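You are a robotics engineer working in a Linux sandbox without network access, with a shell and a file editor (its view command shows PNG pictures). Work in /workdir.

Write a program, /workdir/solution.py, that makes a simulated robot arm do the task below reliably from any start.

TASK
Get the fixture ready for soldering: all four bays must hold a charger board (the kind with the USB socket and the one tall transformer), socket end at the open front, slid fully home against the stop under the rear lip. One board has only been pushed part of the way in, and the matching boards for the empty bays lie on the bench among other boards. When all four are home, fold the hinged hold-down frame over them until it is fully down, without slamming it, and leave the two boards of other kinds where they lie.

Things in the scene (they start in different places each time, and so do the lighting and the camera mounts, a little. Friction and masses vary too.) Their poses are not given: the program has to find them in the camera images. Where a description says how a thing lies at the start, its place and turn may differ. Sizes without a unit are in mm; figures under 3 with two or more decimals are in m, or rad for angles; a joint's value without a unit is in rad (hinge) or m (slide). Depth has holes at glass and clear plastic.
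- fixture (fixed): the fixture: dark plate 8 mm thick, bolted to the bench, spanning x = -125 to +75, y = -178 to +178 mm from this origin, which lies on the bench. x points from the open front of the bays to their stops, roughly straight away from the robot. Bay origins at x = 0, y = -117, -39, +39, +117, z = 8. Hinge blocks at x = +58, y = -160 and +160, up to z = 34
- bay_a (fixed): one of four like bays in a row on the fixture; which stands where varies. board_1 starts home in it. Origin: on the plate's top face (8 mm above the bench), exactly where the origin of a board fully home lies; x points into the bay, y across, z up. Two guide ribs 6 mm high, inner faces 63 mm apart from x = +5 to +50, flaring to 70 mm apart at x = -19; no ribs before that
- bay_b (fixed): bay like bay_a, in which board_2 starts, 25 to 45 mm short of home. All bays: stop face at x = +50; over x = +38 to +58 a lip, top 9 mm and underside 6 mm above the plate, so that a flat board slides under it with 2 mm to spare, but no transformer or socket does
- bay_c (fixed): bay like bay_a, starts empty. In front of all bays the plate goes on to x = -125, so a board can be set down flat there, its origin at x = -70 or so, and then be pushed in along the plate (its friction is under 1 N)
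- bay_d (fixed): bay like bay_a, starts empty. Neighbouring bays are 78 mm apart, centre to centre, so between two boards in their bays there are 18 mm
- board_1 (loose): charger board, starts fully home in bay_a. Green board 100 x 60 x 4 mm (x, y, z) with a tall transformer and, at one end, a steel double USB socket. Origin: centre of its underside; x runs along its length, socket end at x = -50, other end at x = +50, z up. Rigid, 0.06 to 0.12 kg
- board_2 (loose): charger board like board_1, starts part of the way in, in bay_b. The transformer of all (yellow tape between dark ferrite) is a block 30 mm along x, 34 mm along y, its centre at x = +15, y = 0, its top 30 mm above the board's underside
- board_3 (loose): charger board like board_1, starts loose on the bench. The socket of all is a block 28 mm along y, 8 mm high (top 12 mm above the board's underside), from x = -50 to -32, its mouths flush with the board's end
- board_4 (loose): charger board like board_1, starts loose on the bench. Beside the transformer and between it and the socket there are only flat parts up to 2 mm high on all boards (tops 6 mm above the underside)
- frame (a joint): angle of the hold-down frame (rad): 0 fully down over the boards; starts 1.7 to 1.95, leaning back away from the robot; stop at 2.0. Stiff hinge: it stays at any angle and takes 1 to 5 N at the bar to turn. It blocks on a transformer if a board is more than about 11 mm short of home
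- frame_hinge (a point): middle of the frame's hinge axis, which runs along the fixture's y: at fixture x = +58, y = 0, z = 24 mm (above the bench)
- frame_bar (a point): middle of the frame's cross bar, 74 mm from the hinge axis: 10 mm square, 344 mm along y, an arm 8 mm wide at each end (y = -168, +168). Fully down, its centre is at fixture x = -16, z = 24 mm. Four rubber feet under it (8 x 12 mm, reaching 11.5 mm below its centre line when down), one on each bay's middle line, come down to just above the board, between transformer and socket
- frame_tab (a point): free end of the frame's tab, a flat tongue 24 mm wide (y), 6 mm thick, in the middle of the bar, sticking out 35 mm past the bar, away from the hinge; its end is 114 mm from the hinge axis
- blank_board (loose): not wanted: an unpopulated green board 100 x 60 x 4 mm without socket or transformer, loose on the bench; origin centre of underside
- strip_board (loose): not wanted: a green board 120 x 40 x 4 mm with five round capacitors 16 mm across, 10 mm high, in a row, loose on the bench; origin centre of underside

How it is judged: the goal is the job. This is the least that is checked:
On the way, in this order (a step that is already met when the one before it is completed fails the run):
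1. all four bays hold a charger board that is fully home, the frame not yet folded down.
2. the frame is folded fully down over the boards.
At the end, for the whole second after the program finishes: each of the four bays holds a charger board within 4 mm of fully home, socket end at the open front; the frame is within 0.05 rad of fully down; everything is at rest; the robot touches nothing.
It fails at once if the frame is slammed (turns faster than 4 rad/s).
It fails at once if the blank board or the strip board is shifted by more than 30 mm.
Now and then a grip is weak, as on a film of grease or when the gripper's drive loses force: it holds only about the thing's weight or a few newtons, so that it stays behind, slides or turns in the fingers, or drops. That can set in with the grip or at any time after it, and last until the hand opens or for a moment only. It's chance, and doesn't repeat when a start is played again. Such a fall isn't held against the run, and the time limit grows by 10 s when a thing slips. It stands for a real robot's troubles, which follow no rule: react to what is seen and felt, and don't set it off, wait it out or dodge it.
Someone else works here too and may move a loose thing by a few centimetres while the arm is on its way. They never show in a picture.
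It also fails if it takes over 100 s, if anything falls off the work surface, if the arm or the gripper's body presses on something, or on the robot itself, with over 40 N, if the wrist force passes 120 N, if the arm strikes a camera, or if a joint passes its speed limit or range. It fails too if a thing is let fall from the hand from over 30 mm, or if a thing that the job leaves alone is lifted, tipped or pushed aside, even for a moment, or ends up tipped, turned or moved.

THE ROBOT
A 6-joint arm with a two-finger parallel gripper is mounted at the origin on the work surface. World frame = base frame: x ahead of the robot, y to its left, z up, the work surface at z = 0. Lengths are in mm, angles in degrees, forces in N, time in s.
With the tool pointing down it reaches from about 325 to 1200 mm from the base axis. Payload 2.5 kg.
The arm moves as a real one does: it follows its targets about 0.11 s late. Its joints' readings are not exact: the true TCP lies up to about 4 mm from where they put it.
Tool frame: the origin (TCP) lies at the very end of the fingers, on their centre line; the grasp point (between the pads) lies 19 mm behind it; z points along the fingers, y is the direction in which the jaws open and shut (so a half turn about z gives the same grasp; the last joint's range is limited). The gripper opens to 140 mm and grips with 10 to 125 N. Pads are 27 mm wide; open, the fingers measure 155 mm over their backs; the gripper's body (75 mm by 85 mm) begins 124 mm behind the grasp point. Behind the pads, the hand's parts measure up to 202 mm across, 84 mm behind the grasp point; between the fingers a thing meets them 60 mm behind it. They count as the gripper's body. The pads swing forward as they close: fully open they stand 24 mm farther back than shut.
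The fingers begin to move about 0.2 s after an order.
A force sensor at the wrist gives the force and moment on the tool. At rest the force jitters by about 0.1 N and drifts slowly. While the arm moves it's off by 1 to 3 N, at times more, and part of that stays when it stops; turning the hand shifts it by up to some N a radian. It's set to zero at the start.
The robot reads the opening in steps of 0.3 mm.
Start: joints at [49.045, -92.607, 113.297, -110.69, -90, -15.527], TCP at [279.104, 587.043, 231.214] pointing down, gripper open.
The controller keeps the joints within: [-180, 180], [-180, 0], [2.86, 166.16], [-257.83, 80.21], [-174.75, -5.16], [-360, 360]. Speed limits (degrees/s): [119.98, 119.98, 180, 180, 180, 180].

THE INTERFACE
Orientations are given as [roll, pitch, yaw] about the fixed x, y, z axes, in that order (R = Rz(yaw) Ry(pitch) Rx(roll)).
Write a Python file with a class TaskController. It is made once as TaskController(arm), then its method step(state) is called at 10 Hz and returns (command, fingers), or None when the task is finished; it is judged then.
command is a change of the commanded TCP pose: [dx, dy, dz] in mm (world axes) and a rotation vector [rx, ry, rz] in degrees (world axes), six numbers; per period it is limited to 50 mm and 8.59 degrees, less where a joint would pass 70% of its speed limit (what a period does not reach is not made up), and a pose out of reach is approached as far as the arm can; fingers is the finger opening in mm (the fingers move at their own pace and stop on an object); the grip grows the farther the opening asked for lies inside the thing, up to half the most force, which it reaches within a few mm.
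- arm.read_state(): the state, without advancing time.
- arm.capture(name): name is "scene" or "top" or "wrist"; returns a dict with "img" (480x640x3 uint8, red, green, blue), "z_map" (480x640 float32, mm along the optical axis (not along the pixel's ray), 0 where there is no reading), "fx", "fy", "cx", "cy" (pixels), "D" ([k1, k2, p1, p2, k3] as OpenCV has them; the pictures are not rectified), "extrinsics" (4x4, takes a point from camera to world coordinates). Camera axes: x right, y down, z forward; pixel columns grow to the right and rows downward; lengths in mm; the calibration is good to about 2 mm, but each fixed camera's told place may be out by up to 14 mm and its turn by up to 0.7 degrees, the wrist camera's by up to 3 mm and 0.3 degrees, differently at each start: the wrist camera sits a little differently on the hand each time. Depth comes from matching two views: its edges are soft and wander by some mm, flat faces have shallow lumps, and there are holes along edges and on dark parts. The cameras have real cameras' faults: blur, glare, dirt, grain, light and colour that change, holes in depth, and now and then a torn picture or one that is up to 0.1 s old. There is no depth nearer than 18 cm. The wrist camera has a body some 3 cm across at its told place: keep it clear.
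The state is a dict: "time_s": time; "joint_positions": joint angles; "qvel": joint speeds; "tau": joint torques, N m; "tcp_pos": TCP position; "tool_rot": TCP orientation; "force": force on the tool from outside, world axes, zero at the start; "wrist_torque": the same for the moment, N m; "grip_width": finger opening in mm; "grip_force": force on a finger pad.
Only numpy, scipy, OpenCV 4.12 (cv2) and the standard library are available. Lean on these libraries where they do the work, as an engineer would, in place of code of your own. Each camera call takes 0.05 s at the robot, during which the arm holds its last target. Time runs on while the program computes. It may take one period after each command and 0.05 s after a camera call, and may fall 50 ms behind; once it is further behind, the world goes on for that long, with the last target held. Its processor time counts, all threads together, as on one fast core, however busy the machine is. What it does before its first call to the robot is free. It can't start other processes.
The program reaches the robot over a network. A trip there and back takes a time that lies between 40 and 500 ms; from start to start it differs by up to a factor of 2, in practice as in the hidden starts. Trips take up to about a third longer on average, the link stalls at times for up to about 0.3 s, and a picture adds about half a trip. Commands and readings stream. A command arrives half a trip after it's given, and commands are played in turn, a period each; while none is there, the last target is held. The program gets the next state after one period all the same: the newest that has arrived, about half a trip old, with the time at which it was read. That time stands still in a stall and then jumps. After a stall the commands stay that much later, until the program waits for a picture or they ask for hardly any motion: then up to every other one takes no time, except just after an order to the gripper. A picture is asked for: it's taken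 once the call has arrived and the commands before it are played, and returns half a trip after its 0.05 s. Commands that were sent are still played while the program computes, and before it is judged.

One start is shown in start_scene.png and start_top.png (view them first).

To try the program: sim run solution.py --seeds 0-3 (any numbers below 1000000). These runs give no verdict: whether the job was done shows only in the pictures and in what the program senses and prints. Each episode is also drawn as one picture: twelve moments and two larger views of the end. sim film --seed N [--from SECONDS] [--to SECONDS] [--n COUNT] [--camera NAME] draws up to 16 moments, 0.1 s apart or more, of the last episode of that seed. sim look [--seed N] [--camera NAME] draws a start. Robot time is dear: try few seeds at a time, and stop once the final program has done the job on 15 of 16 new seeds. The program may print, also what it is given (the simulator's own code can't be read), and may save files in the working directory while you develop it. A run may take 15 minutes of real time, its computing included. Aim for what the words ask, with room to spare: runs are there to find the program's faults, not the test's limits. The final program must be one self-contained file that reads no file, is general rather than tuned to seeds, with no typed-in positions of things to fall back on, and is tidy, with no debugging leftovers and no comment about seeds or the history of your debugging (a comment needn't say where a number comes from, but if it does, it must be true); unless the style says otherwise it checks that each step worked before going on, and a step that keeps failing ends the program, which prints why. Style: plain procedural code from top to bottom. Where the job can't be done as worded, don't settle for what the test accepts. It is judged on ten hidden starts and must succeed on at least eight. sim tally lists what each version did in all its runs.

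View /workdir/start_scene.png

View /workdir/start_top.png

```bash
cd /workdir; ls -la; sim --help; sim run --help; sim film --help; sim look --help; nproc; python3 -c "import cv2,scipy,numpy;print(cv2.__version__,scipy.__version__,numpy.__version__)"; python3 -c "import matplotlib"
```

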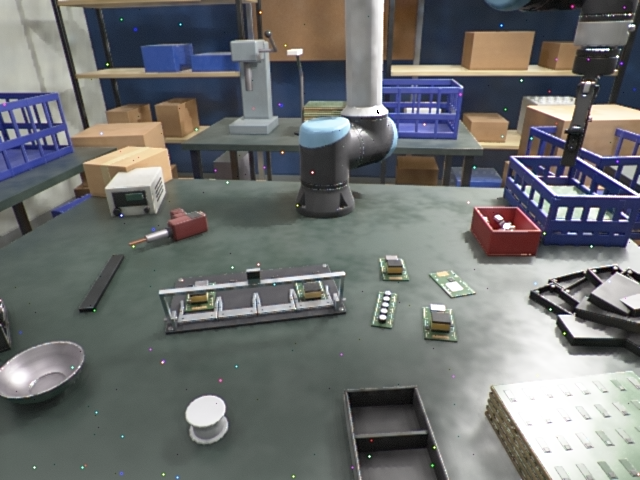

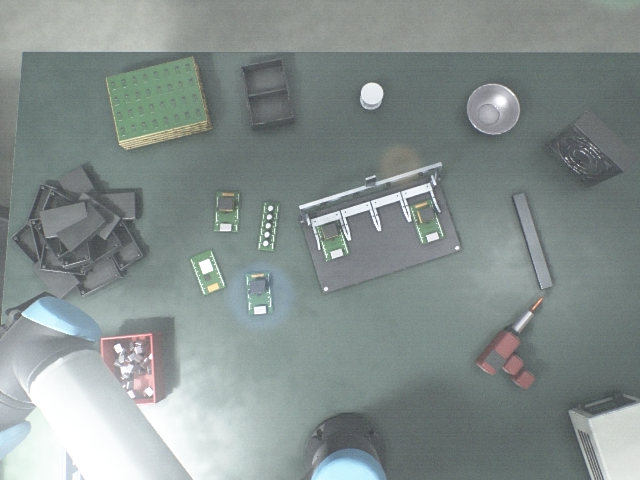

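```text
total 856
drwxr-xr-x  3 agent agent   4096 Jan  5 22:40 .
drwxr-xr-x 23 root  root    4096 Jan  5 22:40 ..
drwxr-xr-x  2 agent agent   4096 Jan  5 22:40 pics
-rw-r--r--  1 agent agent 417052 Jan  1  1970 start_scene.png
-rw-r--r--  1 agent agent 442492 Jan  1  1970 start_top.png
usage: sim [-h] {run,look,film,tally} ...

positional arguments:
  {run,look,film,tally}

options:
  -h, --help            show this help message and exit
usage: sim run [-h] [--seeds SEEDS] [--film] program

positional arguments:
  program

options:
  -h, --help     show this help message and exit
  --seeds SEEDS
  --film
usage: sim film [-h] [--seed SEED] [--from START] [--to STOP] [--n N]
                [--camera CAMERA]

options:
  -h, --help       show this help message and exit
  --seed SEED
  --from START
  --to STOP
  --n N
  --camera CAMERA
usage: sim look [-h] [--seed SEED] [--camera CAMERA]

options:
  -h, --help       show this help message and exit
  --seed SEED
  --camera CAMERA
4
4.12.0 1.16.1 2.3.5
Traceback (most recent call last):
  File "<string>", line 1, in <module>
    import matplotlib
ModuleNotFoundError: No module named 'matplotlib'
```

```bash
cd /workdir; for s in 1 2 3 4 5 6; do sim look --seed $s --camera top; done; sim look --seed 1 --camera wrist; ls pics; sim tally
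```

```text
picture: /workdir/pics/look_1.png
picture: /workdir/pics/look_2.png
picture: /workdir/pics/look_3.png
picture: /workdir/pics/look_4.png
picture: /workdir/pics/look_5.png
picture: /workdir/pics/look_6.png
picture: /workdir/pics/look_7.png
look_1.png
look_2.png
look_3.png
look_4.png
look_5.png
look_6.png
look_7.png
no runs yet
```

```bash
cd /workdir; python3 -c "
import cv2,numpy as np
I=[cv2.imread(f'pics/look_{i}.png') for i in range(1,7)]
print(I[0].shape)
cv2.imwrite('m.png',np.vstack([np.hstack(I[:2]),np.hstack(I[2:4]),np.hstack(I[4:])]))"
```

View /workdir/m.png

View /workdir/pics/look_7.png

```text
(480, 640, 3)
```

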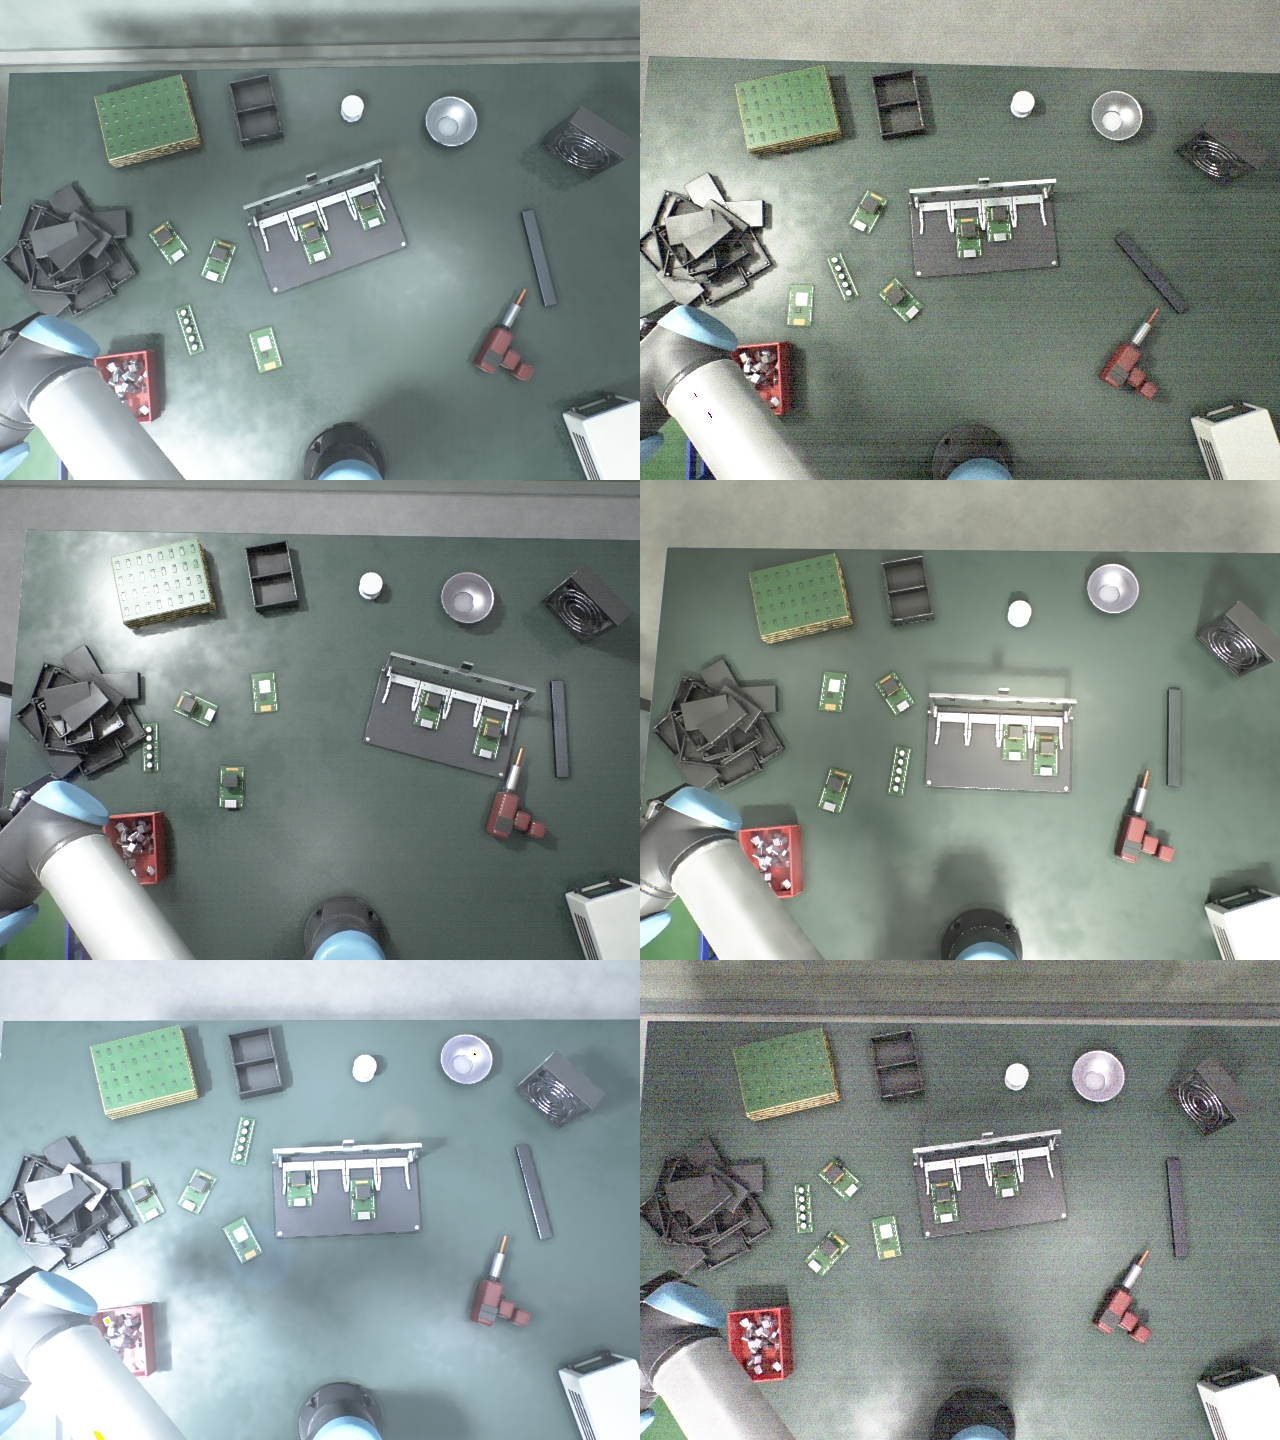

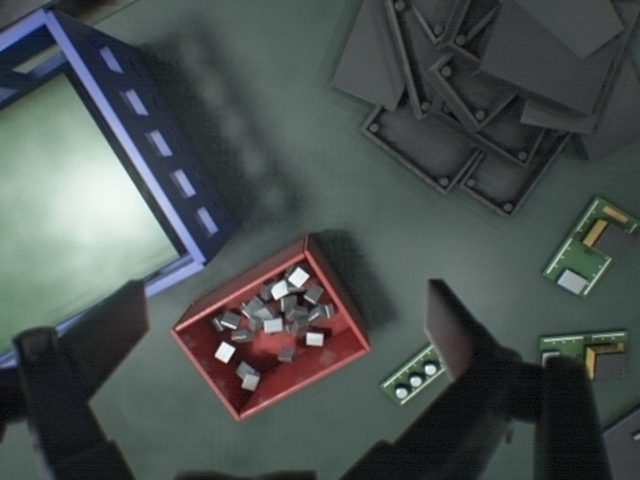

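```bash
cd /workdir; mkdir -p data; cat > grab.py <<'E'
import pickle, time, numpy as np
class TaskController:
    def __init__(s, arm): s.arm=arm
    def step(s, st):
        d={n:s.arm.capture(n) for n in ("top","scene","wrist")}
        d['top2']=s.arm.capture('top')
        d['state']=st
        name=f"data/start_{int(abs(d['top']['extrinsics'][0][3])*1000)}.pkl"
        pickle.dump(d,open(name,'wb'))
        print(name, s.arm.read_state()['time_s'])
        return None
E
time sim run grab.py --seeds 0-9; ls data
```

```text
seed 0: ran (1.9 s)
  peaks (forces smoothed over 0.04 s; joint_speed as a share of its limit): {'wrist_N': 0.03, 'joint_speed': 0.0}
  printed:
    data/start_375649.pkl 0.5667
seed 1: ran (1.91 s)
  peaks (forces smoothed over 0.04 s; joint_speed as a share of its limit): {'wrist_N': 0.03, 'joint_speed': 0.0}
  printed:
    data/start_347360.pkl 0.575
seed 2: ran (2.26 s)
  peaks (forces smoothed over 0.04 s; joint_speed as a share of its limit): {'wrist_N': 0.03, 'joint_speed': 0.0}
  printed:
    data/start_365640.pkl 0.9
seed 3: ran (1.92 s)
  peaks (forces smoothed over 0.04 s; joint_speed as a share of its limit): {'wrist_N': 0.03, 'joint_speed': 0.0}
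  printed:
    data/start_378790.pkl 0.5917
seed 4: ran (1.99 s)
  peaks (forces smoothed over 0.04 s; joint_speed as a share of its limit): {'wrist_N': 0.03, 'joint_speed': 0.0}
  printed:
    data/start_351549.pkl 0.65
seed 5: ran (2.14 s)
  peaks (forces smoothed over 0.04 s; joint_speed as a share of its limit): {'wrist_N': 0.03, 'joint_speed': 0.0}
  printed:
    data/start_363283.pkl 0.7917
seed 6: ran (2.02 s)
  peaks (forces smoothed over 0.04 s; joint_speed as a share of its limit): {'wrist_N': 0.03, 'joint_speed': 0.0}
  printed:
    data/start_386620.pkl 0.6833
seed 7: ran (2.16 s)
  peaks (forces smoothed over 0.04 s; joint_speed as a share of its limit): {'wrist_N': 0.03, 'joint_speed': 0.0}
  printed:
    data/start_344444.pkl 0.8083
seed 8: ran (2.27 s)
  peaks (forces smoothed over 0.04 s; joint_speed as a share of its limit): {'wrist_N': 0.03, 'joint_speed': 0.0}
  printed:
    data/start_382653.pkl 0.9
seed 9: ran (2.0 s)
  peaks (forces smoothed over 0.04 s; joint_speed as a share of its limit): {'wrist_N': 0.03, 'joint_speed': 0.0}
  printed:
    data/start_367833.pkl 0.6583
10 run
start_344444.pkl
start_347360.pkl
start_351549.pkl
start_363283.pkl
start_365640.pkl
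start_367833.pkl
start_375649.pkl
start_378790.pkl
start_382653.pkl
start_386620.pkl

real	0m15.598s
user	0m0.025s
sys	0m0.008s
```

```bash
cd /workdir; i=0; for n in 375649 347360 365640 378790 351549 363283 386620 344444 382653 367833; do mv data/start_$n.pkl data/s$i.pkl; i=$((i+1)); done
cat > v1.py <<'E'
import pickle,numpy as np,cv2
from scipy.spatial.transform import Rotation as R
np.set_printoptions(precision=3,suppress=True)
d=pickle.load(open('data/s0.pkl','rb'))
print(d['state'])
for n in('top','scene','wrist'):
    print(n,{k:v for k,v in d[n].items() if k not in('img','z_map')})
for i in range(4):
    d=pickle.load(open(f'data/s{i}.pkl','rb'))
    T=np.eye(4);T[:3,:3]=R.from_euler('xyz',d['state']['tool_rot'],degrees=True).as_matrix();T[:3,3]=d['state']['tcp_pos']
    print(np.linalg.inv(T)@np.array(d['wrist']['extrinsics']))
def cloud(c):
    K=np.array([[c['fx'],0,c['cx']],[0,c['fy'],c['cy']],[0,0,1]])
    u,v=np.meshgrid(np.arange(640.),np.arange(480.))
    p=cv2.undistortPoints(np.dstack([u,v]).reshape(-1,1,2),K,np.array(c['D'])).reshape(480,640,2)
    P=np.dstack([p,np.ones((480,640))])*c['z_map'][...,None]
    E=np.array(c['extrinsics']);return P@E[:3,:3].T+E[:3,3]
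rows=[]
for i,n in((0,'top'),(5,'top'),(1,'wrist')):
    c=pickle.load(open(f'data/s{i}.pkl','rb'))[n]
    P=cloud(c);h=cv2.applyColorMap(np.clip((P[...,2]+20)*3.2,0,255).astype('u1'),cv2.COLORMAP_TURBO);h[c['z_map']==0]=0
    rows.append(np.hstack([c['img'][...,::-1],h]))
cv2.imwrite('m.png',np.vstack(rows))
E
python3 v1.py
```

View /workdir/m.png

```text
{'time_s': 0.0, 'joint_positions': array([  49.044,  -92.608,  113.298, -110.689,  -90.   ,  -15.529]), 'qvel': array([ 0.012, -0.026, -0.037, -0.018, -0.066,  0.006]), 'tau': array([  0.004, -40.295, -44.681,  -4.275,   0.011,   0.002]), 'tcp_pos': array([279.1  , 587.025, 231.199]), 'tool_rot': array([-180.   ,    0.001,   64.574]), 'force': array([0., 0., 0.]), 'wrist_torque': array([-0.   , -0.001,  0.   ]), 'grip_force': 0.0, 'grip_width': 140.104}
top {'fx': 509.1, 'fy': 509.1, 'cx': 317.3, 'cy': 246.6, 'D': array([-0.,  0.,  0.,  0.,  0.]), 'extrinsics': array([[  -0.013,   -0.992,    0.123,  375.649],
       [  -1.   ,    0.013,   -0.003,   47.663],
       [   0.001,   -0.123,   -0.992, 1239.378],
       [   0.   ,    0.   ,    0.   ,    1.   ]])}
scene {'fx': 430.63, 'fy': 430.56, 'cx': 314.25, 'cy': 244.6, 'D': array([-0.05 ,  0.052, -0.   ,  0.001, -0.015]), 'extrinsics': array([[  -0.145,    0.479,   -0.866, 1269.931],
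       [   0.989,    0.081,   -0.121,  166.195],
       [   0.013,   -0.874,   -0.486,  537.353],
       [   0.   ,    0.   ,    0.   ,    1.   ]])}
wrist {'fx': 430.72, 'fy': 431.66666666666663, 'cx': 319.5, 'cy': 239.5, 'D': array([-0.06,  0.06,  0.  ,  0.  ,  0.  ]), 'extrinsics': array([[  0.903,  -0.416,  -0.106, 328.299],
       [ -0.43 ,  -0.875,  -0.225, 656.595],
       [  0.001,   0.249,  -0.969, 455.375],
       [  0.   ,   0.   ,   0.   ,   1.   ]])}
[[  -0.      -0.969   -0.248   83.95 ]
 [   1.      -0.001    0.001   14.563]
 [  -0.001   -0.248    0.969 -224.178]
 [   0.       0.       0.       1.   ]]
[[  -0.      -0.969   -0.249   83.935]
 [   1.      -0.001    0.001   14.57 ]
 [  -0.001   -0.249    0.969 -224.168]
 [   0.       0.       0.       1.   ]]
[[  -0.      -0.969   -0.248   83.941]
 [   1.      -0.001    0.001   14.585]
 [  -0.001   -0.248    0.969 -224.18 ]
 [   0.       0.       0.       1.   ]]
[[  -0.      -0.969   -0.249   83.934]
 [   1.      -0.001    0.001   14.578]
 [  -0.001   -0.249    0.969 -224.164]
 [   0.       0.       0.       1.   ]]
```

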